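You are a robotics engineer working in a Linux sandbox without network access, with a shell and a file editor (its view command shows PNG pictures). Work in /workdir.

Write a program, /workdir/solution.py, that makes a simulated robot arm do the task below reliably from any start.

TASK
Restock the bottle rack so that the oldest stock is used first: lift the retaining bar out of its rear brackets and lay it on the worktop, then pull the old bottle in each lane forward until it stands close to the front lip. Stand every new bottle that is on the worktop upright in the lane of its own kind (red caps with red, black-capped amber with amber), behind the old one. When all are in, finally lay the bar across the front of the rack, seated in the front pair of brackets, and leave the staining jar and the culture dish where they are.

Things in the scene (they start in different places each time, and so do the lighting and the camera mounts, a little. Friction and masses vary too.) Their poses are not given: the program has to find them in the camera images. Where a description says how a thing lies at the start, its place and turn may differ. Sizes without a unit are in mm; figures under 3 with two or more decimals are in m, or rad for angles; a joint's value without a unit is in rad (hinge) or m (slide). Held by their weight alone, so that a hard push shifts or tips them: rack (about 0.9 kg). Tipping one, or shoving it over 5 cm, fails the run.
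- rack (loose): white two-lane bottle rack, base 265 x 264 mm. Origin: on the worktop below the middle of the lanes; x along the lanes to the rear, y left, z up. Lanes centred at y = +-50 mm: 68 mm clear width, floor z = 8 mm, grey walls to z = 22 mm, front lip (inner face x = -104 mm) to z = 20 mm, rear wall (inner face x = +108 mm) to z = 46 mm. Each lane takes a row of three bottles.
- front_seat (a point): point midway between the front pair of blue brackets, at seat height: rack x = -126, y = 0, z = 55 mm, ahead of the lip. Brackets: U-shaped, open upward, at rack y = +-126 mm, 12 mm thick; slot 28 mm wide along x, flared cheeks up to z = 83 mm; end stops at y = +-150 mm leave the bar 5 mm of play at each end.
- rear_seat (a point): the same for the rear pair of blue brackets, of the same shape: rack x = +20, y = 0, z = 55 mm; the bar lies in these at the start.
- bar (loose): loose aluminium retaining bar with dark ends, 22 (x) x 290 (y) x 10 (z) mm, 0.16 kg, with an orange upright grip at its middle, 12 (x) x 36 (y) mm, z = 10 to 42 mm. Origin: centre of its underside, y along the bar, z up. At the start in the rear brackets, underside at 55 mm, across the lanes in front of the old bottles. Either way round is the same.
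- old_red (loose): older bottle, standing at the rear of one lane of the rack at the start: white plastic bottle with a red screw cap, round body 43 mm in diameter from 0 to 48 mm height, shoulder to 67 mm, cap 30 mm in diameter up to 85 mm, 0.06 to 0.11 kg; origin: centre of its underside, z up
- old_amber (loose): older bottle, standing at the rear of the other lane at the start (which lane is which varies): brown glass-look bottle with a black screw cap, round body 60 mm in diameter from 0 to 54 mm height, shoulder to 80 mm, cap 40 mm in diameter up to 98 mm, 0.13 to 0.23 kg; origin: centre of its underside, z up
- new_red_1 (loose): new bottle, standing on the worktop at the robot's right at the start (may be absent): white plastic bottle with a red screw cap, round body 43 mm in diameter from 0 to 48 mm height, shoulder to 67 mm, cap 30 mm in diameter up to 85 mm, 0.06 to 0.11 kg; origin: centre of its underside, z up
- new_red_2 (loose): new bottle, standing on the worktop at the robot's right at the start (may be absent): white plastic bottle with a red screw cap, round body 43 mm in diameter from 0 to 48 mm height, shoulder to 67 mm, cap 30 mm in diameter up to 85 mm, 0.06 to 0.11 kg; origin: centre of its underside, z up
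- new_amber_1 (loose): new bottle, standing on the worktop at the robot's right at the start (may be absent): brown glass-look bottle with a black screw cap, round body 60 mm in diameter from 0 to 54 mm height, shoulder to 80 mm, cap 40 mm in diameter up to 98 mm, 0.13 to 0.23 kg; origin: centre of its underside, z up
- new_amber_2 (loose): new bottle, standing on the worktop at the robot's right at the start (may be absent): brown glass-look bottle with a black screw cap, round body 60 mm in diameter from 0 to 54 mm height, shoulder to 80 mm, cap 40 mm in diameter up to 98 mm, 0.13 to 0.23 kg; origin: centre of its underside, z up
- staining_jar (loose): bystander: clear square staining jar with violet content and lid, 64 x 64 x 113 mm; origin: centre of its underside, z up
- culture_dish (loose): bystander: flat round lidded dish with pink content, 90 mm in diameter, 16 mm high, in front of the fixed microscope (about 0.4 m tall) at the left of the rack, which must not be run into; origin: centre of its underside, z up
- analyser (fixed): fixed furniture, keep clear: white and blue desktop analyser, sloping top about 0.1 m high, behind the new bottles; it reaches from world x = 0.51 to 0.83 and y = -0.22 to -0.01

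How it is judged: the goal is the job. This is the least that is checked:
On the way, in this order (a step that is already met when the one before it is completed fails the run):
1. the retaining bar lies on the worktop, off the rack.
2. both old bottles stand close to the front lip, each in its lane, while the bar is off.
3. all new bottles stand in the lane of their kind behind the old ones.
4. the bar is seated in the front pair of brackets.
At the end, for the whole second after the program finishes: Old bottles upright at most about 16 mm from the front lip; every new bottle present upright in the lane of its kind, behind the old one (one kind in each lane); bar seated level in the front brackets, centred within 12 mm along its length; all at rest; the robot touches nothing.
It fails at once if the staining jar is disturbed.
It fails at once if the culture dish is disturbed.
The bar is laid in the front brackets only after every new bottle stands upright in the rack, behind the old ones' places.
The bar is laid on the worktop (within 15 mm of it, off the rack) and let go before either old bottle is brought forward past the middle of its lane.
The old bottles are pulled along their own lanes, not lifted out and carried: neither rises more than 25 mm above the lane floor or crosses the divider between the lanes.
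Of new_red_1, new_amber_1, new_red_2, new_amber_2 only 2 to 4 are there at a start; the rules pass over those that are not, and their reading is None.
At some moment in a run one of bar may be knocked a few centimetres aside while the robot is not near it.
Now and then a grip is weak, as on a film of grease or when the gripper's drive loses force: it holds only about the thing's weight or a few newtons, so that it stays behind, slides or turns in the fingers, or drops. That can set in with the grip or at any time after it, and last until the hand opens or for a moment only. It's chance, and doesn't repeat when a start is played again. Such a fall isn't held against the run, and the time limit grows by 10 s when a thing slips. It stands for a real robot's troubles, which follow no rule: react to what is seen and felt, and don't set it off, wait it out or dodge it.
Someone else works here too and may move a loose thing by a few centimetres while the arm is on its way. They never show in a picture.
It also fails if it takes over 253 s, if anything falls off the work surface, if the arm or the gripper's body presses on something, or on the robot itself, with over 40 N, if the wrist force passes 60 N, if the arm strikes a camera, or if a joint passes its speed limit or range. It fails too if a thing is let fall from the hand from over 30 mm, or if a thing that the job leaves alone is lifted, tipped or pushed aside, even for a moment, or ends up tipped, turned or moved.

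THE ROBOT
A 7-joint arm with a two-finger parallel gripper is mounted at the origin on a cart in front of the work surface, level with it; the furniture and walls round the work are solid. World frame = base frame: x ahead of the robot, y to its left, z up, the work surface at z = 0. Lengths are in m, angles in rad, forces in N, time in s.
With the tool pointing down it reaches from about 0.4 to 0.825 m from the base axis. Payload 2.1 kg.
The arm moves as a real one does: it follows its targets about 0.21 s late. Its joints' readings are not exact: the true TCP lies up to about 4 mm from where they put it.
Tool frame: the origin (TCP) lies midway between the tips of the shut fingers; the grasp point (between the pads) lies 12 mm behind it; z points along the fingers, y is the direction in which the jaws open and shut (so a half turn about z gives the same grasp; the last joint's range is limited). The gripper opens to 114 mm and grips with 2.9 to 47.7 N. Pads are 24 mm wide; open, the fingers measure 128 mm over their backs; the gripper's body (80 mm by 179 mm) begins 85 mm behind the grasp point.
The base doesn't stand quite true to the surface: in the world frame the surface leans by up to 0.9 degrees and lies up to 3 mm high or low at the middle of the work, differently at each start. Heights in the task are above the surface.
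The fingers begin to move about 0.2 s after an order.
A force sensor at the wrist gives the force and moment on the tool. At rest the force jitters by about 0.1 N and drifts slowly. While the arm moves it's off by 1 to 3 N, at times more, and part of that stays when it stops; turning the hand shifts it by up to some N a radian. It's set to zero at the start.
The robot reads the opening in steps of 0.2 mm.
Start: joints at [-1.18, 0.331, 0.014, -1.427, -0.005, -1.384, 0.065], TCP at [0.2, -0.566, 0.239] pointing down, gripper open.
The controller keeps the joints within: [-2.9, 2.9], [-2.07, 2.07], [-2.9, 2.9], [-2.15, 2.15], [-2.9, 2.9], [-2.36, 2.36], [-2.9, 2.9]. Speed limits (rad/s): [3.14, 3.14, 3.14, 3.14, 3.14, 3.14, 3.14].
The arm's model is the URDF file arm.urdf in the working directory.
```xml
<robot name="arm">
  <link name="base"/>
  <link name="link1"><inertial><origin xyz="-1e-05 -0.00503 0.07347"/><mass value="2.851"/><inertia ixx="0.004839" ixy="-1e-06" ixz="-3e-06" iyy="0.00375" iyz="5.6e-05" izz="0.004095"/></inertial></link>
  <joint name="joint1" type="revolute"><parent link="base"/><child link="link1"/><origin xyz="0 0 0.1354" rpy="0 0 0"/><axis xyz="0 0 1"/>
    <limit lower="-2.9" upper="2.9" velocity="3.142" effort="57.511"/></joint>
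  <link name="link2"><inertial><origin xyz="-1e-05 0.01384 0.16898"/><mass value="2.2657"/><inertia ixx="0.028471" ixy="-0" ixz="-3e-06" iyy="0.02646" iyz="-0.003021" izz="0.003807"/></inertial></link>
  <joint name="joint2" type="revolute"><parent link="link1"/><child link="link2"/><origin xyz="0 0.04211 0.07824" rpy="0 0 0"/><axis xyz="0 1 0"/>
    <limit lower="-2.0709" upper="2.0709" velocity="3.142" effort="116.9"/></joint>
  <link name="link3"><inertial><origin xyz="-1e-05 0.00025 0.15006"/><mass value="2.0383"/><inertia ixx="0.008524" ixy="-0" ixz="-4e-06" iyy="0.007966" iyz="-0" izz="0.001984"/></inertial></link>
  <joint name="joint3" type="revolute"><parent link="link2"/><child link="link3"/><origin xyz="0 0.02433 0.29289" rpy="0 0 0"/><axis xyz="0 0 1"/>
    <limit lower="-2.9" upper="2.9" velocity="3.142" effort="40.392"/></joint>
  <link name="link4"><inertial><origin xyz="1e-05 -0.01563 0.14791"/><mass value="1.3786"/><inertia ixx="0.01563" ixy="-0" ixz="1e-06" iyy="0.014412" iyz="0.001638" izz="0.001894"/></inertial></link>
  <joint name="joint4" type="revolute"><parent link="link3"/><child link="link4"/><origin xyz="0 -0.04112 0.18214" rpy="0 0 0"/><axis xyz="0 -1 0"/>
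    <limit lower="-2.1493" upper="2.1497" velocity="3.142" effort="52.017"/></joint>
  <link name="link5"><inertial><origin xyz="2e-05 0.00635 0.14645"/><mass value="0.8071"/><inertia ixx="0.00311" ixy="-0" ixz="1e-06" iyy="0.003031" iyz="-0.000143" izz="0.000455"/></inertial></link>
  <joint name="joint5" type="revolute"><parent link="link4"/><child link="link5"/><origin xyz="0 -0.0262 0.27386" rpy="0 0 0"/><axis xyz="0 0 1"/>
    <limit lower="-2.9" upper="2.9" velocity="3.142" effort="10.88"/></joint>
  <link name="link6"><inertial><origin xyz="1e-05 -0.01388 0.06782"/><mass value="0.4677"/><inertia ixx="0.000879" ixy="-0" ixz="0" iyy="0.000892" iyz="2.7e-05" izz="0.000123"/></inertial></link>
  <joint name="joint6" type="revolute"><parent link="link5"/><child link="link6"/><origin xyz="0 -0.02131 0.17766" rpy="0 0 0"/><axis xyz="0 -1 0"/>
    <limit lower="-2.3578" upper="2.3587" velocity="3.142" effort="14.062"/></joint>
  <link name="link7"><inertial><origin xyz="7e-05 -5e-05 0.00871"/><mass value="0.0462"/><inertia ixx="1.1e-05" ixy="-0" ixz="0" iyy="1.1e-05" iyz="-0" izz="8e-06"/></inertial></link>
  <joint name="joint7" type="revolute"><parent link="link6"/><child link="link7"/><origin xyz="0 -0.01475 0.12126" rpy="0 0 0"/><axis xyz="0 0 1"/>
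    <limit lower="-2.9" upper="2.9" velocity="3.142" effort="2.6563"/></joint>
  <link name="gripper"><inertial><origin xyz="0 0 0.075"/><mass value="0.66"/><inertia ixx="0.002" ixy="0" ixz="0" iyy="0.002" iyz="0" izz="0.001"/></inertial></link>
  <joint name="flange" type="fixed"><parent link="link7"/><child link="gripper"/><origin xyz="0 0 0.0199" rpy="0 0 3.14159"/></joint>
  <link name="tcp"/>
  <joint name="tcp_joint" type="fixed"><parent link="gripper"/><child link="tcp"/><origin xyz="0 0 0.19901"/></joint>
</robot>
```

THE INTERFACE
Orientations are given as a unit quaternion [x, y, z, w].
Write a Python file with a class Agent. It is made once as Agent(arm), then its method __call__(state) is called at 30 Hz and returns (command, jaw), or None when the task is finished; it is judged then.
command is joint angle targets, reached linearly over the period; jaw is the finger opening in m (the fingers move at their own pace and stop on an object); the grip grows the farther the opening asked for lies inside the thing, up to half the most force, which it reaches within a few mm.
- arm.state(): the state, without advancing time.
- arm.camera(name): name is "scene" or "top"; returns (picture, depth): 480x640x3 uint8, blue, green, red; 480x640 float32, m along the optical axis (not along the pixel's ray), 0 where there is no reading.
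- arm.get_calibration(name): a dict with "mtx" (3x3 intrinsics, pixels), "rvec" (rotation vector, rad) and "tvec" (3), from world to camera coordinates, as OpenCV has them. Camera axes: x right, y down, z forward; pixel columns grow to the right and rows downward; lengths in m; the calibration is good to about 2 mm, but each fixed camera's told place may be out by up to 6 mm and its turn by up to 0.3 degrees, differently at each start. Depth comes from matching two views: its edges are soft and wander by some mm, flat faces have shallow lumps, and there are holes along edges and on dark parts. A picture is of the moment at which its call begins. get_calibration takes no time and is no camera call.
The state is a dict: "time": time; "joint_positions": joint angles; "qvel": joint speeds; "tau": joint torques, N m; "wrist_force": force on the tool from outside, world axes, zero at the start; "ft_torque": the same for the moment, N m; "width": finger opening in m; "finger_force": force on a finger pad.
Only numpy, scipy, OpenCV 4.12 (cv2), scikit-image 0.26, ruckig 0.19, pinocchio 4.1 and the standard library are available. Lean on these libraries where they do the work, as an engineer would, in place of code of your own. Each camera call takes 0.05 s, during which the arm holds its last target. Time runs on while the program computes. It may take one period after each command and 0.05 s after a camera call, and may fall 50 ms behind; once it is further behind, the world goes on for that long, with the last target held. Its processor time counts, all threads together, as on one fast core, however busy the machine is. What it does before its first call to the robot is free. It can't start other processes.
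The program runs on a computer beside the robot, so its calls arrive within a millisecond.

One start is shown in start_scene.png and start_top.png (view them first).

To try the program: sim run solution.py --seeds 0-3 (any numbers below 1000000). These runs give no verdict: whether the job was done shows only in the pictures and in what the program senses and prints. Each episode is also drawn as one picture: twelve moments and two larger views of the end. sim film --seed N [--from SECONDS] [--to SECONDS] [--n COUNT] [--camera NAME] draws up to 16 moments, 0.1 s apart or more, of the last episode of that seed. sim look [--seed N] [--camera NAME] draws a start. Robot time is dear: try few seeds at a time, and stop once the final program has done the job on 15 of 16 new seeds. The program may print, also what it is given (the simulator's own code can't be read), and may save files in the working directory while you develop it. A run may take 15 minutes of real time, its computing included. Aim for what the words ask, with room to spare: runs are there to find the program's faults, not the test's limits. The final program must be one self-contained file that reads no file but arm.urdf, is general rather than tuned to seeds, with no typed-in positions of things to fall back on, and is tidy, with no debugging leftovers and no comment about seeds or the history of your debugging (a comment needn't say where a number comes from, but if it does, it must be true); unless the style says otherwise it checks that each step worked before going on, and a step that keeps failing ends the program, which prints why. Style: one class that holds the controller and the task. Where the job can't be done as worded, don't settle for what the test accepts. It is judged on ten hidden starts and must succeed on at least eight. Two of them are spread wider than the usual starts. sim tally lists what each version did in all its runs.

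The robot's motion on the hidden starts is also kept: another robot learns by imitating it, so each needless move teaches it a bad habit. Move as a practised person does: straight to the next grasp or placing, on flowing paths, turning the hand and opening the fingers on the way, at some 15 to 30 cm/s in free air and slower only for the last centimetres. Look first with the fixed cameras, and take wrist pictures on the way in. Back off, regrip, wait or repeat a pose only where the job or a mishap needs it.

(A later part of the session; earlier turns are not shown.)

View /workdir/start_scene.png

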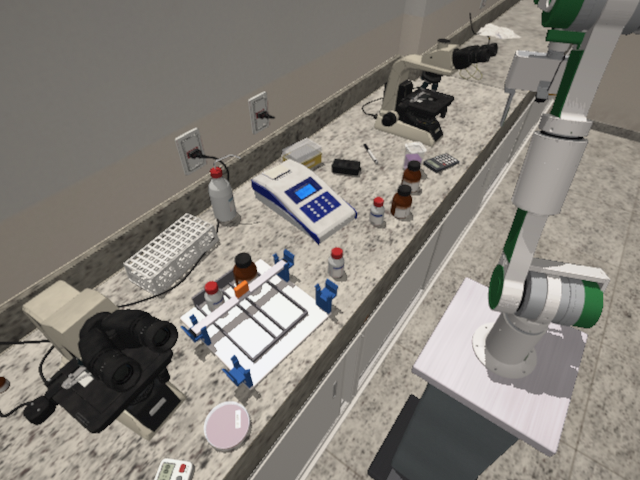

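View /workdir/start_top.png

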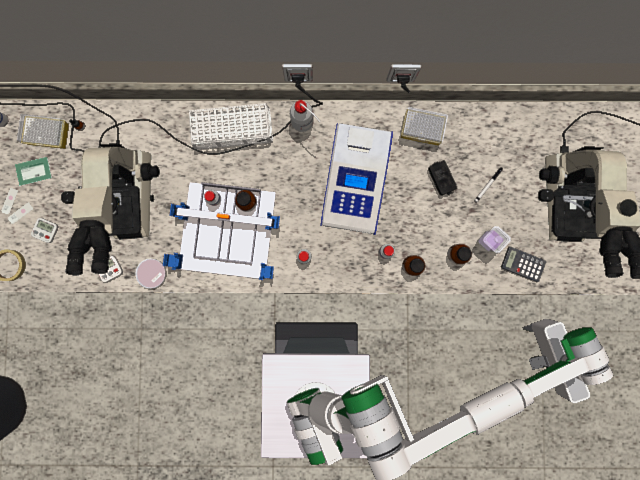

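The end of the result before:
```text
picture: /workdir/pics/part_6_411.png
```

View /workdir/pics/part_6_411.png

```bash
cd /workdir && sim film --seed 411 --from 32 --to 52 --n 6 --camera top; sed -n 318,468p solution.py
```

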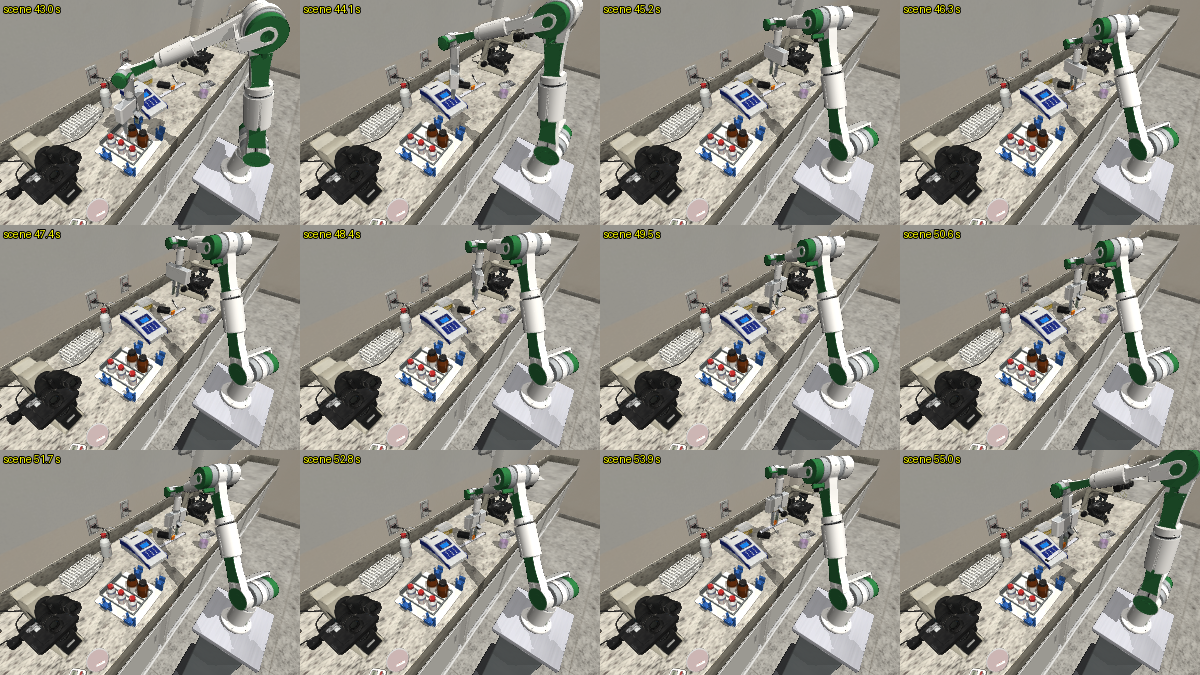

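```text
picture: /workdir/pics/part_7_411.png
    def _over_rack(self, point):
        x, y, _ = self._on_rack(point)
        return RACK_X[0] < x < RACK_X[1] and abs(y) < BASE_HALF

    def _over_lanes(self, point):
        x, y, _ = self._on_rack(point)
        return LIP < x < REAR_WALL and abs(y) < LANE_Y + LANE_HALF

    def _in_lane(self, bottle):
        _, y, z = self._on_rack(bottle.at)
        return (self._over_lanes(bottle.at) and not bottle.lean and z < FLOOR + .004
                and abs(y - self.lanes[bottle.kind]) < LANE_HALF + .006 - bottle.width / 2)

    def _at_front(self, bottle):
        return self._in_lane(bottle) and self._on_rack(bottle.at)[0] - bottle.width / 2 - LIP < .013

    def _stocked(self, bottle):
        return self._in_lane(bottle) and self._on_rack(bottle.at)[0] > LIP + 1.2 * bottle.width

    def _seated(self, seat):
        x, y, z = self._on_rack(self.bar.at)
        return abs(x - seat) < .007 and abs(y) < .010 and abs(z - SEAT_Z) < .004 and not self.bar.lean

    def _parked(self):
        spine = self._placed(self.bar, box(np.linspace(-.145, .145, 9), [0], [0]))
        return spine[:, 2].max() < .005 and not any(map(self._over_rack, spine))

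    def _rests(self):
        """Whether the bar is in one of the places where it lies level."""
        return self._parked() or self._seated(FRONT_SEAT) or self._seated(REAR_SEAT)

    def _slot(self, bottle):
        """The foremost free place for a new bottle behind the old one, or None."""
        row = [self._on_rack(b.at)[0] for b in self.bottles
               if b is not bottle and b.kind == bottle.kind and self._in_lane(b)] or [LIP + bottle.width / 2]
        last = REAR_WALL - bottle.width / 2
        places = np.arange(min(row), last, .0005)
        gaps = np.minimum(np.abs(places[:, None] - row).min(1) - bottle.width, last - places)
        gaps = np.minimum(gaps, ROW_PITCH - bottle.width)
        if gaps.max(initial=0) < .003:
            return None
        return self._from_rack(places[gaps.argmax()], self.lanes[bottle.kind], FLOOR)

    # ------------------------------------------------------------------ picking and placing

    def _pick(self, thing, grip):
        """Travel to a thing, following what is seen of it on the way, and grip it."""
        offset, twist = grip.pose[:3] - thing.at, grip.pose[3] - thing.yaw

        def goal():
            return np.r_[thing.at + offset, grip.pose[3] + wrap(thing.yaw + twist - grip.pose[3]), grip.pose[4]]

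        yield from self._rise(TALLEST + PAD_BACK)
        self.grip, self.jaw = grip, grip.width + grip.play
        self._aim_level(goal())
        if len(self.hand_marks) < 4:
            for distance in np.arange(self._to_go() - .25, .12, -.2):
                yield from self._until(lambda: self._to_go() < distance)
                yield from self._sight_hand()
                self._aim_level(goal())
        yield from self._until(self._closing_in)
        if self._glance(thing) is False and self.tries[self.job] == 1:  # a later try follows a better look
            raise Mishap("it is no longer where it was")
        crowding = self._crowding(goal(), self.jaw, self._obstacles(thing, thing.at, .16))
        if crowding > grip.crowding + CRAMPED and not thing.lean:
            raise Mishap("it has been moved up against something")
        self._aim_level(goal())
        yield from self._until(lambda: self._closing_in() and abs(self.state["width"] - self.jaw) < .012)
        wary = thing.rough or crowding > CRAMPED or self.blocked
        if not (yield from self._descend(goal()[2], *((.055, FEELING_SPEED) if wary else (0, RISE_SPEED)), BUMP)):
            self.blocked.append(goal())
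            raise Mishap("the fingers met something on the way down")
        yield from self._close(thing)
        self.blocked = []

    def _close(self, thing):
        """Close the fingers, using the moment to check the rest of the scene."""
        grip, deadline = self.grip, self.state["time"] + 1.2
        self.jaw = grip.width - SQUEEZE
        if not (yield from self._wait(.12, BUMP)):
            self.blocked.append(self.pose.copy())
            raise Mishap("the fingers met something beside it")
        self._look(but=thing)
        if self._next_job() and self._next_job()[0] != self.job[0]:
            raise Mishap("something else needs seeing to first")
        yield from self._until(lambda: self.state["time"] > deadline or
                               self.state["finger_force"] > 1 and self.state["width"] < grip.width + .002)
        if not -.004 < self.state["width"] - grip.width < .003:
            self.blocked.append(self.pose.copy())
            raise Mishap("the fingers did not close on it")
        self.held, self.weakened, self.gripped_at = thing, False, self.state["time"]
        grasp_point = self._tool(self.state["joint_positions"]).act(GRASP_POINT)
        grip.offset = (thing.at - grasp_point) @ turn(*self.pose[3:]) * (1, 0, 1)

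    def _regrip(self, thing, z):
        """Answer a weak grip: set the thing down where it is, open the fingers and close them again."""
        print(f"{self.state['time']:.1f} s, {thing.name}: the grip is weak, so it is renewed")
        self.tries[self.job] += 1
        if self.tries[self.job] > TRIES:
            raise Failure(f"the grip on the {thing.name} keeps giving way")
        self._aim_lift(z, .1, sharp=True)
        yield from self._until(self._arrived, BUMP)
        yield from self._wait(.1)
        thing.at = np.r_[(self.pose[:3] + turn(*self.pose[3:]) @ self.grip.offset)[:2], thing.at[2]]
        thing.marks, self.held, self.jaw = [], None, self.grip.width + self.grip.play
        yield from self._until(lambda: self.state["width"] > self.grip.width + .003)
        self._aim_lift(z, LANDING_SPEED)
        yield from self._until(self._arrived, BUMP)
        yield from self._close(thing)

    @staticmethod
    def _holding(grip, spot, yaw, lean=0.):
        """The hand pose that puts a thing held with a grip at a spot."""
        lean -= grip.tilt
        return np.r_[spot - turn(yaw, lean) @ grip.offset, yaw, lean]

    def _place(self, thing, place, lean=0.):
        """Carry the held thing to place() = (spot, hand yaw) and set it down; if that is blocked, on free worktop."""
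        yield from self._lift_off(thing)
        if (yield from self._set_down(thing, place, lean)):
            yield from self._release(thing, place()[0][2])
            return
        print(f"{self.state['time']:.1f} s, {thing.name}: its place is blocked, so it is set aside")
        self._aim_lift(TALLEST + HEADROOM + thing.height)
        yield from self._until(self._arrived)
        self._look(but=thing)
        aside = self._parking_spot() if thing is self.bar else self._free_spot(thing, self.grip, lean)
        if not (yield from self._set_down(thing, lambda: aside, lean)):
            raise Failure(f"the {thing.name} cannot be set down")
        yield from self._release(thing, 0.)
        thing.lost = True

    def _lift_off(self, thing):
        """Raise the held thing to travelling height."""
        ground = self.pose[2]
        clear = TALLEST + (np.linalg.norm(self.grip.offset) + .025 if thing.lean else thing.grip)
        if thing is self.bar and self._parked():
            way_out = self._way_out()
            if way_out.any():
                self._aim_lift(ground + .003, LANDING_SPEED)
                self._aim_level(self.pose + np.r_[way_out, 0, 0], .08)
                yield from self._until(lambda: self._to_go() < .004)
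        while True:
            self._aim_lift(max(clear, ground) + HEADROOM)
            if not (yield from self._until(lambda: self.pose[2] > clear - HEADROOM or self.weakened, BUMP + 3)):
                self._aim_lift(ground, .1)
                yield from self._until(self._arrived, BUMP + 3)
                raise Mishap("it is caught under something")
            if not self.weakened or ground > clear:
                return
            yield from self._regrip(thing, ground)
```

View /workdir/pics/part_7_411.png

```bash
cd /workdir && sed -n 700,1060p solution.py
```

```bash
cd /workdir && sed -n 1060,1390p solution.py
```

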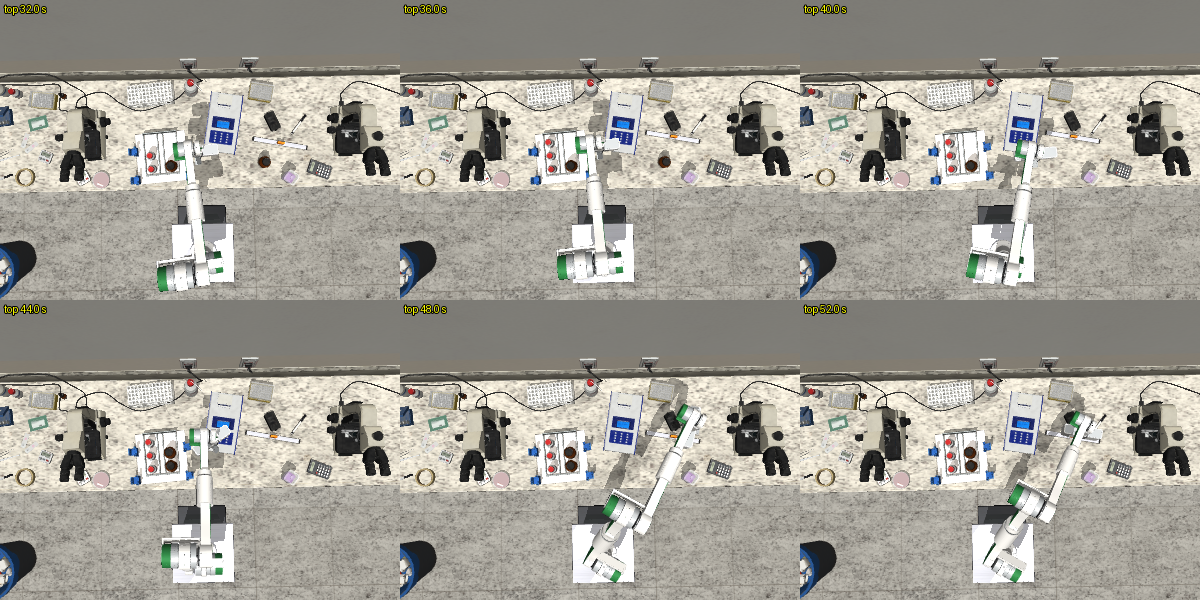

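```text
        if score < -.3:
            raise Failure("there is no room on the worktop for the bar")
        return np.array([x, y, 0.]), self._hand_yaw(yaw + self.grip.twist, (x, y))

    # ------------------------------------------------------------------ motion

    @staticmethod
    def _axes(count):
        return Record(generator=ruckig.Ruckig(count), now=ruckig.InputParameter(count), path=ruckig.Trajectory(count),
                      clock=0., moving=False)

    @staticmethod
    def _replan(axes):
        """A straight jerk-limited path from the present motion, or failing that one with independent axes."""
        axes.clock, axes.moving = 0., True
        try:
            axes.now.synchronization = ruckig.Synchronization.Phase
            axes.generator.calculate(axes.now, axes.path)
        except ruckig.RuckigError:
            axes.now.synchronization = ruckig.Synchronization.No
            axes.generator.calculate(axes.now, axes.path)

    def _halt(self):
        """Make the hand's present pose the commanded one."""
        tool = self._tool(self.state["joint_positions"])
        rotation, q = tool.rotation @ DOWN, self.state["joint_positions"]
        yaw = q[0] - q[6] + wrap(np.arctan2(-rotation[0, 1], rotation[1, 1]) - q[0] + q[6], 2 * np.pi)
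        self.pose = np.r_[tool.act(GRASP_POINT), yaw, np.arctan2(-rotation[2, 0], rotation[2, 2])]
        self.goal = self.pose.copy()
        for axes, position in (self.level, self.pose[LEVEL]), (self.lift, self.pose[[2]]):
            axes.now.current_position = position
            axes.now.current_velocity = axes.now.current_acceleration = 0 * position
            axes.moving = False

    def _brake(self):
        """Bring the sideways motion smoothly to rest."""
        if self.level.moving:
            self.level.now.control_interface = ruckig.ControlInterface.Velocity
            self._replan(self.level)

    def _aim_level(self, goal, speed=SPEED):
        self.level.now.control_interface = ruckig.ControlInterface.Position
        self.goal[LEVEL] = self.level.now.target_position = goal[LEVEL]
        way = np.abs(goal[:2] - self.pose[:2])
        share = np.maximum(way / (np.linalg.norm(way) + 1e-9), .3)
        leaning = max(abs(goal[4]), abs(self.pose[4])) > .4
        self.level.now.max_velocity = np.r_[speed * share, TURN_SPEED, .8] * (.6 if leaning else 1)
        self.level.now.max_acceleration = np.r_[.8 * share, 5., 2.]
        self.level.now.max_jerk = np.r_[5. * share, 30., 12.]
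        self._replan(self.level)

    def _aim_lift(self, z, speed=RISE_SPEED, arrive=0., sharp=False):
        self.goal[2] = z
        now = self.lift.now
        now.target_position, now.target_velocity, now.max_velocity = [z], [arrive], [speed]
        now.max_acceleration, now.max_jerk = ([2.5], [50.]) if sharp else ([.8], [6.])
        self._replan(self.lift)

    def _advance(self):
        """One period along the trajectory, as joint targets."""
        for axes, index in (self.level, LEVEL), (self.lift, [2]):
            if axes.moving:
                axes.clock += PERIOD
                axes.moving, now = axes.clock < axes.path.duration, axes.now
                motion = np.round(axes.path.at_time(axes.clock), 9)
                now.current_position, now.current_velocity, now.current_acceleration = motion
                self.pose[index] = motion[0]
        self.applied_errors += .2 * (self.errors - self.applied_errors)  # a new calibration takes hold gradually
        limit = self.model.upperPositionLimit - .015
        step = np.clip(self._solve(self.pose, self.q), -limit, limit) - self.q
        self.q = self.q + step / max(1., np.abs(step).max() / (2.5 * PERIOD))
        return self.q

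    def _solve(self, pose, q):
        """Inverse kinematics from a nearby solution, with the elbow kept up."""
        rotation, offsets = turn(*pose[3:]) @ DOWN, self.applied_errors[15:]
        target = self._worktop(self.applied_errors) * pin.SE3(rotation, pose[:3] + rotation[:, 2] * PAD_BACK)
        for _ in range(3):
            jacobian = pin.computeFrameJacobian(self.model, self.data, q + offsets, self.tcp, pin.LOCAL_WORLD_ALIGNED)
            tool = pin.updateFramePlacement(self.model, self.data, self.tcp)
            miss = np.r_[target.translation - tool.translation, pin.log3(target.rotation @ tool.rotation.T)]
            q = q + np.linalg.solve(np.vstack([jacobian, np.eye(7)[2]]), np.r_[miss, -.02 * q[2]])
        return q

    def _tool(self, q):
        pin.framesForwardKinematics(self.model, self.data, q + self.errors[15:])
        return self._worktop(self.errors).actInv(self.data.oMf[self.tcp])

    def _to_go(self):
        return np.linalg.norm(self.goal[:2] - self.pose[:2]) + np.abs(self.goal[3:] - self.pose[3:]) @ (.05, .15)

    def _closing_in(self):
        """Whether the sideways motion will end before a descent that begins now has used up the headroom."""
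        return self.level.path.duration - self.level.clock < .42

    def _arrived(self):
        return not (self.level.moving or self.lift.moving)

    def _until(self, done, force=np.inf):
        """Keep moving until done(), minding the grip; halts and returns False if the wrist feels the given force."""
        rest, deadline = np.array(self.state["wrist_force"]), self.state["time"] + PATIENCE
        while not done():
            if self.state["time"] > deadline:
                raise Failure("the arm or the fingers are stuck")
            squeeze = self.state["finger_force"]
            yield
            if self.held and self.state["time"] > self.gripped_at + .08:
                self.weakened |= max(squeeze, self.state["finger_force"]) < FIRM_GRIP
                if self.state["width"] < self.grip.width - SQUEEZE + .0015:
                    raise Mishap("it slipped from the fingers")
            if np.linalg.norm(self.state["wrist_force"] - rest) > force:
                self._halt()
                return False
        return True

    def _wait(self, seconds, force=np.inf):
        end = self.state["time"] + seconds
        return (yield from self._until(lambda: self.state["time"] > end, force))

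    # ------------------------------------------------------------------ calibration

    @staticmethod
    def _worktop(errors):
        """The worktop frame in the base frame."""
        rotation, middle = pin.exp3(np.r_[errors[12:14], 0]), np.array([.55, 0, 0])
        return pin.SE3(rotation, middle - rotation @ middle + (0, 0, errors[14]))

    def _projections(self, errors):
        """For each camera, the 3 x 4 matrix from the worktop frame to pixels."""
        worktop, projections = self._worktop(errors), {}
        for name, error in zip(CAMERAS, errors[:12].reshape(2, 6)):
            told = self.told[name]
            camera = pin.SE3(pin.exp3(np.ravel(told["rvec"])), np.ravel(told["tvec"]))
            correction = pin.SE3(pin.exp3(error[:3]), error[3:])
            projections[name] = told["mtx"] @ (correction * camera * worktop).homogeneous[:3]
        return projections

    def _apply_calibration(self):
        self.projection = self._projections(self.errors)
        self.eye = {name: -np.linalg.solve(p[:, :3], p[:, 3]) for name, p in self.projection.items()}
        for thing in self.things:
            self._fit(thing)

    def _pixels(self, name, points):
        p = points @ self.projection[name][:, :3].T + self.projection[name][:, 3]
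        return p[..., :2] / p[..., 2:]

    @staticmethod
    def _misses(marks, points, projections):
        """Weighted distances between where points project and where their marks were seen."""
        matrices = np.array([projections[m.camera] for m in marks])
        p = np.einsum("nij,nj->ni", matrices, np.c_[points, np.ones(len(marks))])
        miss = p[:, :2] / p[:, 2:] - np.array([m.pixel for m in marks])
        return np.einsum("nij,nj->ni", np.array([m.weight for m in marks]), miss).ravel()

    def _calibrate(self):
        """Bundle adjustment over the things both cameras saw at the start and all sightings of the hand."""
        marks = [m for t in self.landmarks for m in t.marks] + self.hand_marks
        rack, *others = self.landmarks
        brackets = np.array([m.point for m in rack.marks])
        heights = [m.point[2] + t.at[2] for t in others for m in t.marks]
        owner = [i for i, t in enumerate(others) for _ in t.marks]
        hands = np.array([m.point for m in self.hand_marks]).reshape(-1, 3)
        jacobians = np.array([m.jacobian for m in self.hand_marks]).reshape(-1, 3, 7)

        def misses(x):
            errors, (rack_x, rack_y, yaw), places = np.split(x, [SPREAD.size, SPREAD.size + 3])
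            worktop = self._worktop(errors)
            points = np.vstack([brackets @ turn(yaw).T + (rack_x, rack_y, 0),
                                np.c_[places.reshape(-1, 2)[owner], heights],
                                (hands + jacobians @ errors[15:] - worktop.translation) @ worktop.rotation])
            return self._misses(marks, points, self._projections(errors))

        start = np.r_[self.errors, rack.at[:2], rack.yaw, np.ravel([t.at[:2] for t in others])]
        here = misses(start)
        slope = np.array([misses(start + nudge) - here for nudge in np.eye(start.size) * 1e-5]).T / 1e-5
        prior = np.eye(SPREAD.size, start.size) / SPREAD[:, None]
        drift, trust = (self.errors - self.expected_errors) / SPREAD, np.ones(here.size)
        for scale in 8, 4, 2, 2, 2:  # reweighting shuts out false sightings
            step = np.linalg.lstsq(np.vstack([slope * trust[:, None], prior]), -np.r_[here * trust, drift])[0]
            left = np.linalg.norm((here + slope @ step).reshape(-1, 2), axis=1)
            trust = np.repeat(1 / np.hypot(1, left / scale), 2)
        self.errors = self.errors + step[:SPREAD.size]
        self._apply_calibration()

    def _mark_hand(self, view):
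        """Find the bright rim of the gripper's body near where the joints put it."""
        tool = self._tool(view.q)
        sides = [flat_skin(None, box([s * RIM[0]], np.r_[-.078:-.034:16j, .034:.078:16j], [RIM[2]]), (0, 1, 0))
                 for s in (1, -1)]
        sides += [flat_skin(None, box(np.linspace(-.013, .013, 14), [s * RIM[1]], [RIM[2]]), (1, 0, 0))
                  for s in (1, -1)]
        points, tangents = (np.vstack([side[i] for side in sides]) @ tool.rotation.T for i in (1, 2))
        pixels = self._pixels(view.name, points + tool.translation)
        normals = (self._pixels(view.name, points + tool.translation + .001 * tangents) - pixels) @ [[0, 1], [-1, 0]]
        normals /= np.linalg.norm(normals, axis=1, keepdims=True)
        probes = (pixels[:, None] + np.arange(-12, 12.1, .25)[:, None] * normals[:, None]).astype(np.float32)
        profile = np.log(cv2.remap(view.picture, probes, None, cv2.INTER_CUBIC).mean(2) + 10)
        flanks = np.roll(profile, 6, 1), np.roll(profile, -6, 1)
        ridge = np.clip(profile - np.maximum(*flanks), -.03, .06) + np.clip(profile - np.mean(flanks, 0), -.1, .2) / 2
        sightings = sum(m.camera == view.name for m in self.hand_marks)
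        shift = np.zeros(2)
        for span, step in (7 if sightings < 3 else 2.5, .5), (.6, .1):
            shifts = shift + box(*[np.arange(-span, span + step / 2, step)] * 2, [0])[:, :2]
            rows = np.broadcast_to(np.arange(len(points)), (len(shifts), len(points)))
            response = ndimage.map_coordinates(ridge, [rows, (shifts @ normals.T + 12) * 4], order=1)
            best = response.sum(1).argmax()
            shift, found = shifts[best], response[best] > .04
        if found.mean() < .45 or found[-28:].sum() < 9:
            return
        middle = np.array([0, 0, RIM[2]])
        jacobian = pin.computeFrameJacobian(self.model, self.data, view.q, self.tcp, pin.LOCAL_WORLD_ALIGNED)
        tcp = pin.updateFramePlacement(self.model, self.data, self.tcp)
        self.hand_marks.append(Record(
            camera=view.name, pixel=self._pixels(view.name, tool.act(middle)) + shift, weight=np.eye(2) / PIXEL_NOISE,
            point=tcp.act(middle), jacobian=jacobian[:3] - pin.skew(tcp.rotation @ middle) @ jacobian[3:]))

    def _sight_hand(self):
        for name in CAMERAS:
            self._mark_hand(self._view(name))
            yield from self._wait(.15)
        self._calibrate()

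    # ------------------------------------------------------------------ pictures

    def _view(self, name):
        """A picture, with the mask of what the arm does not hide and the colour of the light."""
        state = self.arm.state()
        picture, depth = self.arm.camera(name)
        view = Record(name=name, picture=picture, depth=depth, q=np.array(state["joint_positions"]))
        tool, half = self._tool(view.q), state["width"] / 2
        fingers = [box((-.013, .013), (s * half, s * (half + .011)), (-.097, 0)) for s in (1, -1)]
        solids = [s @ tool.rotation.T + tool.translation for s in BODY + fingers]
        shoulder, elbow, wrist, flange = (self.data.oMi[i].translation for i in (2, 4, 6, 7))
        motor = self.data.oMi[6].act(np.array([0, .05, 0]))
        for a, b, radius in (shoulder, elbow, .09), (elbow, motor, .06), (elbow, wrist, .06), (wrist, flange, .045):
            solids.append(np.vstack([a + radius * BALL, b + radius * BALL]))
        if self.held:
            rotation = tool.rotation @ DOWN
            origin = tool.act(GRASP_POINT) + rotation @ self.grip.offset
            rotation = rotation @ turn(-self.grip.twist, self.grip.tilt)
            solids += [s @ rotation.T + origin for _, part in self.held.parts for s in part]
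        view.open = np.ones(depth.shape, np.uint8)
        for solid in solids:
            self._draw(view.open, self._pixels(name, solid), 0)
        view.open = cv2.erode(view.open, np.ones((3, 3), np.uint8))
        u, v = self._indices(name, np.insert(GRID[20:-20:3, 20:-40:3], 2, 0, axis=-1).reshape(-1, 3))
        view.white = np.median(picture[v, u][view.open[v, u] > 0], axis=0) / (.88, .94, 1)  # the worktop is beige
        return view

    def _indices(self, name, points):
        return np.moveaxis(np.clip(self._pixels(name, points) + .5, 0, (639, 479)).astype(int), -1, 0)

    @staticmethod
    def _draw(canvas, pixels, value):
        cv2.fillConvexPoly(canvas, cv2.convexHull(np.round(pixels * 16).astype(np.int32)), value, cv2.LINE_8, 4)

    @staticmethod
    def _colour(view, colour, window=np.s_[:, :]):
        """How much each pixel has of a colour, from 0 to 1."""
        b, g, r = cv2.split(view.picture[window].astype(np.float32) / view.white.astype(np.float32))
        shares = {"blue": lambda: ((b - r) / (b + .1) - .05) / .45,
                  "red": lambda: ((r - g - 2 * np.maximum(g - b, 0)) / (r + .1) - .05) / .45,
                  "orange": lambda: np.minimum((np.minimum(r - g, 1.6 * (g - b)) / (r + .1) - .10) / .15,
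                                               (r - .3) / .15),
                  "dark": lambda: (.60 - np.maximum(g, b)) / .25,
                  "brown": lambda: np.minimum(((r - b) / (r + .05) - .16) / .22, (.75 - g) / .2),
                  "black": lambda: share("dark") - share("brown"),
                  "pale": lambda: np.minimum((b / (r + .01) - .89) / .06, 1) - share("blue") - share("dark"),
                  "violet": lambda: ((r + b) / 2 - g - .01) / .03 - 9 * share("blue"),
                  "label": lambda: share("brown") + share("pale")}

        def share(name):
            return np.clip(shares[name](), 0, 1)

        return share(colour)

    def _cloud(self, view, depth):
        """Worktop-frame points for every second pixel."""
        v, u = np.mgrid[:480:2, :640:2]
        rays = np.dstack([u, v, np.ones_like(u)]) @ np.linalg.inv(self.projection[view.name][:, :3]).T
        return rays * depth[::2, ::2, None] + self.eye[view.name]

    @staticmethod
    def _surface(points):
        """The plane (slope x, slope y, height at the middle) that the bare worktop has in a depth picture."""
        points = points[(np.abs(points - (.6, 0, 0)) < (.23, .65, .03)).all(-1)][::4]
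        basis, keep = np.c_[points[:, 0] - .55, points[:, 1], np.ones(len(points))], np.s_[:]
        for band in .012, .008, .006, .006:
            plane = np.linalg.lstsq(basis[keep], points[keep, 2])[0]
            keep = np.abs(basis @ plane - points[:, 2]) < band
        return plane

    def _relief(self, view):
        """Give a view the height of each pixel above the worktop, and the points of every second pixel."""
        nearest = cv2.erode(np.where(view.depth > 0, view.depth, np.float32(9)), np.ones((5, 5)))
        points = self._cloud(view, cv2.medianBlur(np.where(view.depth > 0, view.depth, nearest), 5))
        slope_x, slope_y, height = self._surface(points)
        points[..., 2] -= slope_x * (points[..., 0] - .55) + slope_y * points[..., 1] + height
        view.heights = cv2.warpAffine(points[..., 2].astype(np.float32), 2 * np.eye(2, 3), (640, 480))
        view.points = points

    def _map_clutter(self, top):
        """Refresh the points of all that is not a known thing, keeping those that the arm or a thing hides."""
        shown = cv2.erode(self._unclaimed(top), np.ones((9, 9), np.uint8)) > 0
        on_bench = ((top.points[..., :2] > GRID[0, 0]) & (top.points[..., :2] < GRID[-1, -1])).all(-1)
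        fresh = top.points[on_bench & (top.points[..., 2] > .016) & shown[::2, ::2]]
        rack = np.abs(self._on_rack(fresh) - (-.015, 0, 0)) < (.14, .14, .04)
        u, v = self._indices("top", self.clutter)
        self.clutter = np.vstack([self.clutter[~shown[v, u]], fresh[~rack.all(1)]])

    @staticmethod
    def _cells(points):
        index = np.round((points[..., :2] - GRID[0, 0]) / CELL).astype(int)
        return tuple(np.moveaxis(np.clip(index, 0, np.array(GRID.shape[:2]) - 1), -1, 0))

    def _plan_view(self, image, z):
        """A top-camera image laid onto the plan, for things at height z."""
        probes = self._pixels("top", np.insert(GRID, 2, z, axis=-1)).astype(np.float32)
        return cv2.remap(image, probes, None, cv2.INTER_LINEAR)

    # ------------------------------------------------------------------ keeping track of things

    @staticmethod
    def _placed(thing, points):
        return points @ turn(thing.yaw, thing.lean).T + thing.at

    def _silhouette(self, name, thing, solids, corner, size):
        """A soft picture of some of a thing's solids, in a window of a camera's image."""
        canvas = np.zeros(size[::-1] * 4, np.uint8)
        for solid in solids:
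            self._draw(canvas, (self._pixels(name, self._placed(thing, solid)) - corner + .5) * 4 - .5, 255)
        canvas = cv2.resize(canvas, tuple(size), interpolation=cv2.INTER_AREA)
        return cv2.GaussianBlur(canvas / np.float32(255), (0, 0), .7)

    def _usable(self, view, thing, colour, centre, window):
        """The pixels of a window where nothing hides a part or can be mistaken for it."""
        eye, projection = self.eye[view.name], self.projection[view.name]
        depth = view.depth[window]
        margin = .12 if view.name == "top" else .065 if colour == "brown" else .05
        usable = view.open[window] & ~((depth > 0) & (depth < projection[2] @ np.r_[centre, 1] - margin))
        corner, distance = (window[1].start, window[0].start), np.linalg.norm(centre[:2] - eye[:2])
        for other in self.things:
            if other in (thing, self.held) or other.lost or np.linalg.norm(other.at - centre) > .35:
                continue
            for other_colour, solids in other.parts:
                for solid in (self._placed(other, s) for s in solids):
                    hides = (np.linalg.norm(solid.mean(0)[:2] - eye[:2]) < distance
                             and solid[:, 2].max() > centre[2] - .015)
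                    if hides or other_colour in (colour, *MATCHED[colour]):
                        self._draw(usable, self._pixels(view.name, solid) - corner, 0)
        return usable.astype(np.float32)

    def _match(self, view, thing, part, reach):
        """Slide a part's silhouette over the picture: a mark, None if it is hidden, False if it is not there."""
        colour, solids = part
        middle = np.vstack(solids).mean(0)
        centre = self._placed(thing, middle)
        outline = self._pixels(view.name, self._placed(thing, np.vstack(solids)))
        slack = int(reach / np.linalg.norm(centre - self.eye[view.name]) * self.told[view.name]["mtx"][0, 0]) + 2
        corner = outline.min(0).astype(int) - 4
```

```text
        corner = outline.min(0).astype(int) - 4
        size = outline.max(0).astype(int) + 6 - corner
        (u0, v0), (u1, v1) = corner - slack, corner + size + slack
        if min(u0, v0) < 0 or u1 > 640 or v1 > 480:
            return None
        shape = self._silhouette(view.name, thing, solids, corner, size)
        care = (cv2.dilate(shape, np.ones((5, 5))) > .3).astype(np.float32)
        if "label" in dict(thing.parts):  # a label may face any way, so the body below the shoulder is no evidence
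            body = self._silhouette(view.name, thing, dict(thing.parts)["label"], corner, size)
            care[(body > shape + .05) | ((body > .9) & (shape < .9))] = 0
        if colour == "dark" and view.name == "scene":  # from the side much is dark; the cap against the glass is surer
            colour, shape = "brown", shape * (1 - self._silhouette(view.name, thing, solids[:1], corner, size))
        window = np.s_[v0:v1, u0:u1]
        usable = self._usable(view, thing, colour, centre, window)
        seen = self._colour(view, colour, window) * usable

        def slide(image, template):
            return cv2.matchTemplate(image, template * care, cv2.TM_CCORR)

        shown, overlap, whole = slide(usable, shape ** 2) + 1e-3, slide(seen, shape), (care * shape ** 2).sum()
        strength = np.clip(overlap / shown, .55, 1)
        misfit = (slide(seen ** 2, 1) / strength ** 2 - 2 * overlap / strength + shown) / shown
        misfit[shown < .3 * whole] = 9
        row, column = np.unravel_index((misfit + .15 * (1 - shown / whole)).argmin(), misfit.shape)
        if misfit[row, column] > .4:
            glimpsed = view.name == "scene" and overlap[slack, slack] > .2 * shown[slack, slack]
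            return None if glimpsed or shown[slack, slack] < .6 * whole else False

        patch = np.s_[row:row + size[1], column:column + size[0]]
        gradient = np.stack(np.gradient(shape)[::-1], -1)
        basis = (np.dstack([-gradient, shape]) * (care * usable[patch])[..., None]).reshape(-1, 3)
        *fine, gain = np.linalg.lstsq(basis, seen[patch].ravel())[0]
        shift = np.array([column, row]) - slack + np.clip(np.array(fine) / gain, -1.5, 1.5)
        support = basis[:, :2].T @ basis[:, :2] / ((gradient ** 2).sum() / 2) + 1e-3 * np.eye(2)
        if np.linalg.eigvalsh(support)[0] < .08:  # too little of its outline shows
            return None
        return Record(camera=view.name, point=middle, pixel=self._pixels(view.name, centre) + shift,
                      weight=np.linalg.cholesky(support).T / (PIXEL_NOISE * (2 if thing.kind == "amber" else 1)))

    def _matches(self, thing, views, reach):
        return [self._match(view, thing, part, reach) for view in views for part in thing.parts if part[0] in MATCHED]

    def _fit(self, thing):
        """Move a thing, at its present height, to agree with its marks; returns the worst miss that is left."""
        if not thing.marks:
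            return 0.
        points, start = np.array([m.point for m in thing.marks]), np.r_[thing.at[:2], thing.yaw]

        def misses(x):
            placed = points @ turn(x[2], thing.lean).T + (x[0], x[1], thing.at[2])
            return np.r_[self._misses(thing.marks, placed, self.projection), (x - start) / (.05, .05, .1)]

        fit = least_squares(misses, start, method="lm", xtol=1e-4)
        thing.at, thing.yaw = np.r_[fit.x[:2], thing.at[2]], fit.x[2]
        return np.abs(fit.fun).max()

    def _locate(self, thing, views, reach):
        """Refresh a thing's place: True if it was seen, None if it is hidden, False if it is gone."""
        before, agrees = (thing.at, thing.yaw, thing.marks), False
        for reach in (reach, .005):
            results = self._matches(thing, views, reach)
            thing.marks = [m for m in results if m]
            found = len(thing.marks) >= (3 if thing is self.rack else 1)
            if not found:
                break
            agrees = self._fit(thing) < 8
        if found and agrees and self._stands(thing, views[0], results[0]):
            if thing is self.bar:
                self._orient_bar(views)
            return True
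        thing.at, thing.yaw, thing.marks = before
        return False if found or results.count(False) > (thing is self.rack) else None

    def _stands(self, thing, view, mark):
        """Whether the top camera, if it has a say, finds a bottle as tall as a standing one."""
        if view.name != "top" or thing.kind in ("rack", "bar") or thing.lean or mark is None:
            return True
        u, v = self._indices("top", self._placed(thing, np.array([0, 0, thing.height])))
        return bool(mark) and view.heights[v - 4:v + 5, u - 4:u + 5].max() > thing.at[2] + thing.height - .030

    def _orient_bar(self, views):
        """Turn the bar about its grip until its long sides lie on edges in the pictures."""
        bar = self.bar
        if self._seated(FRONT_SEAT) or self._seated(REAR_SEAT):
            bar.yaw += wrap(self.rack.yaw + np.pi / 2 - bar.yaw)
        elif not bar.rough:
            yaws = bar.yaw + np.radians(np.arange(-45, 45.1, .75))
            strips = box((-.016, -.007, .016, .007), np.r_[-.135:-.03:24j, .03:.135:24j], [.010])[:, [1, 0, 2]]
            points = (Rotation.from_euler("z", yaws[:, None]).as_matrix() @ strips.T).transpose(0, 2, 1) + bar.at
            score = 0
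            for view in views:
                probes = self._pixels(view.name, points).astype(np.float32)
                colours = np.log(cv2.remap(view.picture, probes, None, cv2.INTER_LINEAR) + 20.)
                step = np.diff(colours.reshape(len(yaws), 2, 2, -1, 3), axis=2)[:, :, 0]
                shown = cv2.remap(view.open, probes, None, cv2.INTER_NEAREST).reshape(len(yaws), 2, 2, -1).min(2)
                edge = np.clip(step[..., 0], -.1, .15) + np.clip(2 * (step[..., 0] - step[..., 2]), -.1, .2)
                score = score + (edge * shown).sum((1, 2))
            if score.max() > 4:
                bar.yaw = yaws[ndimage.gaussian_filter1d(score, 1).argmax()]

    def _track(self, thing, views):
        """Locate a thing, some centimetres afield if need be; what stands on the rack moves with the rack."""
        riders = [(t, self._on_rack(t.at), t.yaw - thing.yaw) for t in self.things
                  if thing is self.rack and t not in (thing, self.held) and self._over_rack(t.at)]
        points = np.array([s.mean(0) for _, solids in thing.parts for s in solids])
        before, places = (thing.at, thing.yaw, thing.marks), self._placed(thing, points)
        seen = self._locate(thing, views, .012)
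        seen = seen or self._locate(thing, views, .04 if seen is None else .09)
        shift = np.linalg.norm(self._placed(thing, points) - places, axis=1).max()
        if shift > (.004 if thing is self.rack else .011):
            for rider, place, twist in riders:
                rider.at, rider.yaw, rider.marks = self._from_rack(*place), thing.yaw + twist, []
            if thing is self.bar and not (thing.rough or self._rests()):
                return False
        elif all(m.camera == "scene" for m in thing.marks):  # too slight a change to trust the side view alone
            thing.at, thing.yaw, thing.marks = before
        return seen

    def _look(self, but=None, insist=None, again=True):
        """Refresh all that the two cameras can see; a thing that is insisted on is lost unless it is seen."""
        views = [self._view(name) for name in CAMERAS]
        if len(self.hand_marks) < 24:
            for view in views:
                self._mark_hand(view)
            self._calibrate()
        self._relief(views[0])
        for thing in self.things:
            if thing is not but and not thing.lost:
                seen = self._track(thing, views)
                u, v = self._indices("top", thing.at)
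                if thing is insist:
                    thing.lost = not seen or thing.rough
                elif seen is False and views[0].open[v, u]:
                    if again:  # it may have been on the move
                        return self._look(but, insist, again=False)
                    thing.lost = True
        if not any(t.lost for t in self.things) and not (but and self.job[0] == self._stand_up):
            self._map_clutter(views[0])
        return views

    def _glance(self, thing):
        """A last look from the side before the hand goes down, in case a thing has been moved."""
        views = [self._view("scene")]
        if thing is not self.rack and self._over_rack(thing.at):
            self._track(self.rack, views)
        return self._track(thing, views)

    # ------------------------------------------------------------------ finding things afresh

    def _survey(self):
        """Find everything from the start pose."""
        views = top, _ = [self._view(name) for name in CAMERAS]
        slope_x, slope_y, _ = np.mean([self._surface(self._cloud(v, v.depth)) for v in views], axis=0)
        lean = np.array([slope_y, -slope_x])
        self.expected_errors[12:14] = self.errors[12:14] = lean / max(1, np.linalg.norm(lean) / MOST_LEAN)
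        self._apply_calibration()
        self._relief(top)

        self.rack = self._add("rack", *self._find_rack(top))
        self.bar = self._add("bar", self._from_rack(REAR_SEAT, 0, SEAT_Z), self.rack.yaw + np.pi / 2)
        self._locate(self.bar, [top], .018)
        self.bar.yaw = self.rack.yaw + np.pi / 2
        self._locate(self.rack, [top], .018)
        self.bottles = self._find_bottles(top)
        for reach in .025, .012, .008:
            for thing in self.things:
                thing.marks = [m for m in self._matches(thing, views, reach) if m]
            if len(self.rack.marks) < 4 or not self.bar.marks:
                raise Failure("the rack with its bar is not in sight")
            self.landmarks = [Record(**vars(t)) for t in self.things if t.marks]
            self._calibrate()
            self.bar.yaw = self.rack.yaw + np.pi / 2
        self._mark_hand(top)

        self.lanes = {}
        for bottle in self.bottles:
            bottle.old = self._over_lanes(bottle.at)
            bottle.name = f"{'old' if bottle.old else 'new'} {bottle.kind} bottle"
            if bottle.old:
                self.lanes[bottle.kind] = np.copysign(LANE_Y, self._on_rack(bottle.at)[1])
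        if sorted(self.lanes.values()) != [-LANE_Y, LANE_Y]:
            raise Failure("the rack does not show one old bottle of each kind, one in each lane")
        if len(self.bottles) < 4:
            raise Failure("fewer than two new bottles are in sight")

        self._map_clutter(top)
        unclaimed = self._unclaimed(top)
        self.backdrop = {colour: cv2.dilate(self._colour(top, colour) * unclaimed, np.ones((5, 5)))
                         for colour in ("orange", "red", "dark")}
        self.litter = self._find_litter(top, unclaimed)
        dish_and_jar = cv2.blur(self._plan_view(self._colour(top, "violet") * unclaimed, .03), (7, 7)) > .6
        brink = ndimage.binary_opening(self._plan_view(top.heights, 0) < -.03, iterations=2)
        dish_and_jar[self._cells(self._rack_area(RACK_X, BASE_HALF))] = False
        self.delicate = ndimage.binary_dilation(dish_and_jar, iterations=5) | brink

    def _add(self, kind, at, yaw=0.):
        """Enter a thing.  It is `rough` while it lies in a way that can only be measured roughly."""
        self.things.append(Record(**vars(KINDS[kind]), kind=kind, name=kind, at=at, yaw=yaw, lean=0., marks=[],
                                  old=False, lost=False, rough=False))
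        return self.things[-1]

    def _unclaimed(self, view):
        """The pixels that show neither the arm nor a thing whose place is known."""
        mask = view.open.copy()
        for thing in self.things:
            for solid in (s for _, solids in thing.parts for s in solids if not thing.lost):
                self._draw(mask, self._pixels(view.name, self._placed(thing, solid)), 0)
        return cv2.erode(mask, np.ones((3, 3), np.uint8))

    def _find_rack(self, top):
        """The pose that puts blue under all four brackets."""
        blue = cv2.GaussianBlur(self._plan_view(self._colour(top, "blue"), SEAT_Z), (0, 0), 3)
        spots, options = GRID[::2, ::2].reshape(-1, 2), []
        for yaw in np.arange(-.7, .71, .035):
            offsets = (box((FRONT_SEAT, REAR_SEAT), (-.138, .138), [0]) @ turn(yaw).T)[:, :2]
            near = spots[blue[self._cells(spots + offsets[0])] > .2]
            if len(near):
                score = blue[self._cells(near[:, None] + offsets)].prod(1)
                options.append((score.max(), *near[score.argmax()], yaw))
        score, x, y, yaw = max(options, default=[0] * 4)
        if score < .005:
            raise Failure("the rack is not in sight")
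        return np.array([x, y, 0]), yaw

    def _find_bottles(self, top):
        """Every upright bottle in the rack or to the right of it."""
        found = []
        for kind, z, blur in ("red", .082, 2), ("amber", .075, 4):
            share = cv2.GaussianBlur(self._plan_view(self._colour(top, KINDS[kind].colour), z), (0, 0), blur)
            height = self._plan_view(top.heights, z)
            fits = (ndimage.maximum_filter(height, 5) > .05) & (ndimage.maximum_filter(height, 15) < .15)
            peaks = (share == ndimage.maximum_filter(share, 9)) & (share > .4) & fits
            for spot in np.insert(GRID[peaks], 2, 0, axis=1):
                racked = self._over_lanes(spot)
                at_hand = np.linalg.norm(spot) < EASY_REACH and self._on_rack(spot)[1] < 0
                if (racked or at_hand) and all(np.linalg.norm(b.at - spot) > .035 for b in found):
                    found.append(self._add(kind, spot + (0, 0, FLOOR * racked)))
        for bottle in found[:]:
            if not self._locate(bottle, [top], .015):
                self.things.remove(bottle)
                found.remove(bottle)
        return found

    def _find_litter(self, top, unclaimed):
        """Plan view of flat things such as pens and cables: long patches darker or less beige than the worktop."""
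        blue, _, red = cv2.split(cv2.GaussianBlur(top.picture + np.float32(1), (0, 0), .8))
        tint = np.minimum(150 * blue / red, 255)
        odd = (tint > 1.04 * cv2.medianBlur(tint.astype(np.uint8), 41)) | (self._colour(top, "dark") > .6)
        _, labels, boxes, _ = cv2.connectedComponentsWithStats(odd * unclaimed)
        long = np.hypot(boxes[:, cv2.CC_STAT_WIDTH], boxes[:, cv2.CC_STAT_HEIGHT]) > 15
        return self._plan_view(np.float32(long[labels] & (labels > 0)), 0) > .2

    def _register(self, thing, views):
        """Find a lost thing by its colour, then its pose by laying its skin onto both cameras' colour and relief."""
        top = views[0]
        if thing is self.rack:
            thing.at, thing.yaw = self._find_rack(top)
            thing.lost = not self._locate(thing, views, .015)
            return not thing.lost
        fresh = np.maximum(self._colour(top, thing.colour) - self.backdrop[thing.colour], 0) * self._unclaimed(top)
        if thing.colour != "red":
            fresh *= top.heights > .03 if thing.colour == "dark" else top.picture[..., 2] > .6 * top.white[2]
        share = cv2.GaussianBlur(self._plan_view(fresh, .05), (0, 0), 3 if thing.colour == "dark" else 1.5)
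        if share.max() < .3:
            return False
        nearness = 1 / (1 + np.linalg.norm(GRID - thing.at[:2], axis=-1) * (10 if thing.old else 1))
        seed = GRID.reshape(-1, 2)[(share * (share > .25) * nearness).argmax()]

        self._relief(views[1])
        pivot = np.array([0, 0, .7 * thing.height])
        hull = np.vstack([s for _, solids in thing.parts for s in solids]) - pivot
        shown = {"top": self._unclaimed(top), "scene": views[1].open}
        floor = np.zeros(GRID.shape[:2])
        floor[self._cells(self._rack_area(RACK_X, BASE_HALF))] = FLOOR
        standing = self._obstacles(thing, seed, .25)
        np.maximum.at(floor, self._cells(standing), standing[:, 2] - .006)
        floor = ndimage.grey_erosion(ndimage.grey_closing(floor, 3), 3)
        maps = [{colour: cv2.GaussianBlur(self._colour(view, colour), (0, 0), .8) for colour, _, _ in thing.skin}
                for view in views]

        def misfit(x):
            x = x.reshape(5, -1)
            rotations = Rotation.from_euler("ZY", x[3:].T).as_matrix().transpose(0, 2, 1)
            total = weights = 0
            for (view, colours), (colour, points, normals) in product(zip(views, maps), thing.skin):
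                placed = (points - pivot) @ rotations + x[:3].T[:, None]
                sight = self.eye[view.name] - np.r_[seed, .05]
                facing = np.clip(4 * normals @ rotations @ sight / np.linalg.norm(sight), 0, 1)
                u, v = self._indices(view.name, placed)
                above = view.heights[v, u] - placed[..., 2]
                cost = 1 - colours[colour][v, u] + np.minimum(np.abs(above + .006) / .03, 1.3)
                hidden = (shown[view.name][v, u] == 0) | (above > .03)
                total = total + (facing * np.where(hidden, 1., cost)).sum(1)
                weights = weights + facing.sum(1)
            placed = hull @ rotations + x[:3].T[:, None]
            return total / weights + 20 * np.maximum(floor[self._cells(placed)] - placed[..., 2], 0).max(1)

        near = [(c - .04, c + .04) for c in seed] + [(.01, .17)]
        leans = (-.6, .6) if thing is self.bar else (.6, 2.1)
        sectors = [[(yaw - 1., yaw + 1.), leans] for yaw in np.arange(4) * np.pi / 2] + [[(-np.pi, np.pi), (0, .6)]]
        fit = min((differential_evolution(misfit, near + sector, popsize=14, maxiter=50, polish=False, rng=0,
                                          vectorized=True, updating="deferred") for sector in sectors),
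                  key=lambda fit: fit.fun)
        if fit.fun > 1.05:
            return False
        thing.yaw, thing.lean, thing.marks, thing.lost = *fit.x[3:], [], False
        thing.at = fit.x[:3] - turn(thing.yaw, thing.lean) @ pivot
        self._settle(thing, views)
        return True

    def _settle(self, thing, views):
        """Take a roughly registered thing as standing or lying flat on its support, if it nearly does."""
        middle = np.array([0, 0, .6 * thing.height])
        centre, is_bar = self._placed(thing, middle), thing is self.bar
        support = self._over_rack(centre) * (SEAT_Z if is_bar else FLOOR)
        rough = thing.at, thing.yaw, thing.lean
        if abs(thing.lean) < (.08 if is_bar else .35) and abs(thing.at[2] - support) < .012:
            thing.at, thing.lean, thing.rough = np.r_[centre[:2], support], 0., False
            if self._locate(thing, views, .012) and (not is_bar or self._rests()):
                return
        thing.at, thing.yaw, thing.lean = rough
        thing.rough, thing.marks = True, []
        if not is_bar and abs(thing.lean - np.pi / 2) < .25 and centre[2] < support + thing.width / 2 + .007:
            thing.lean = np.pi / 2
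            thing.at = np.r_[centre[:2], support + thing.width / 2] - turn(thing.yaw, thing.lean) @ middle
```

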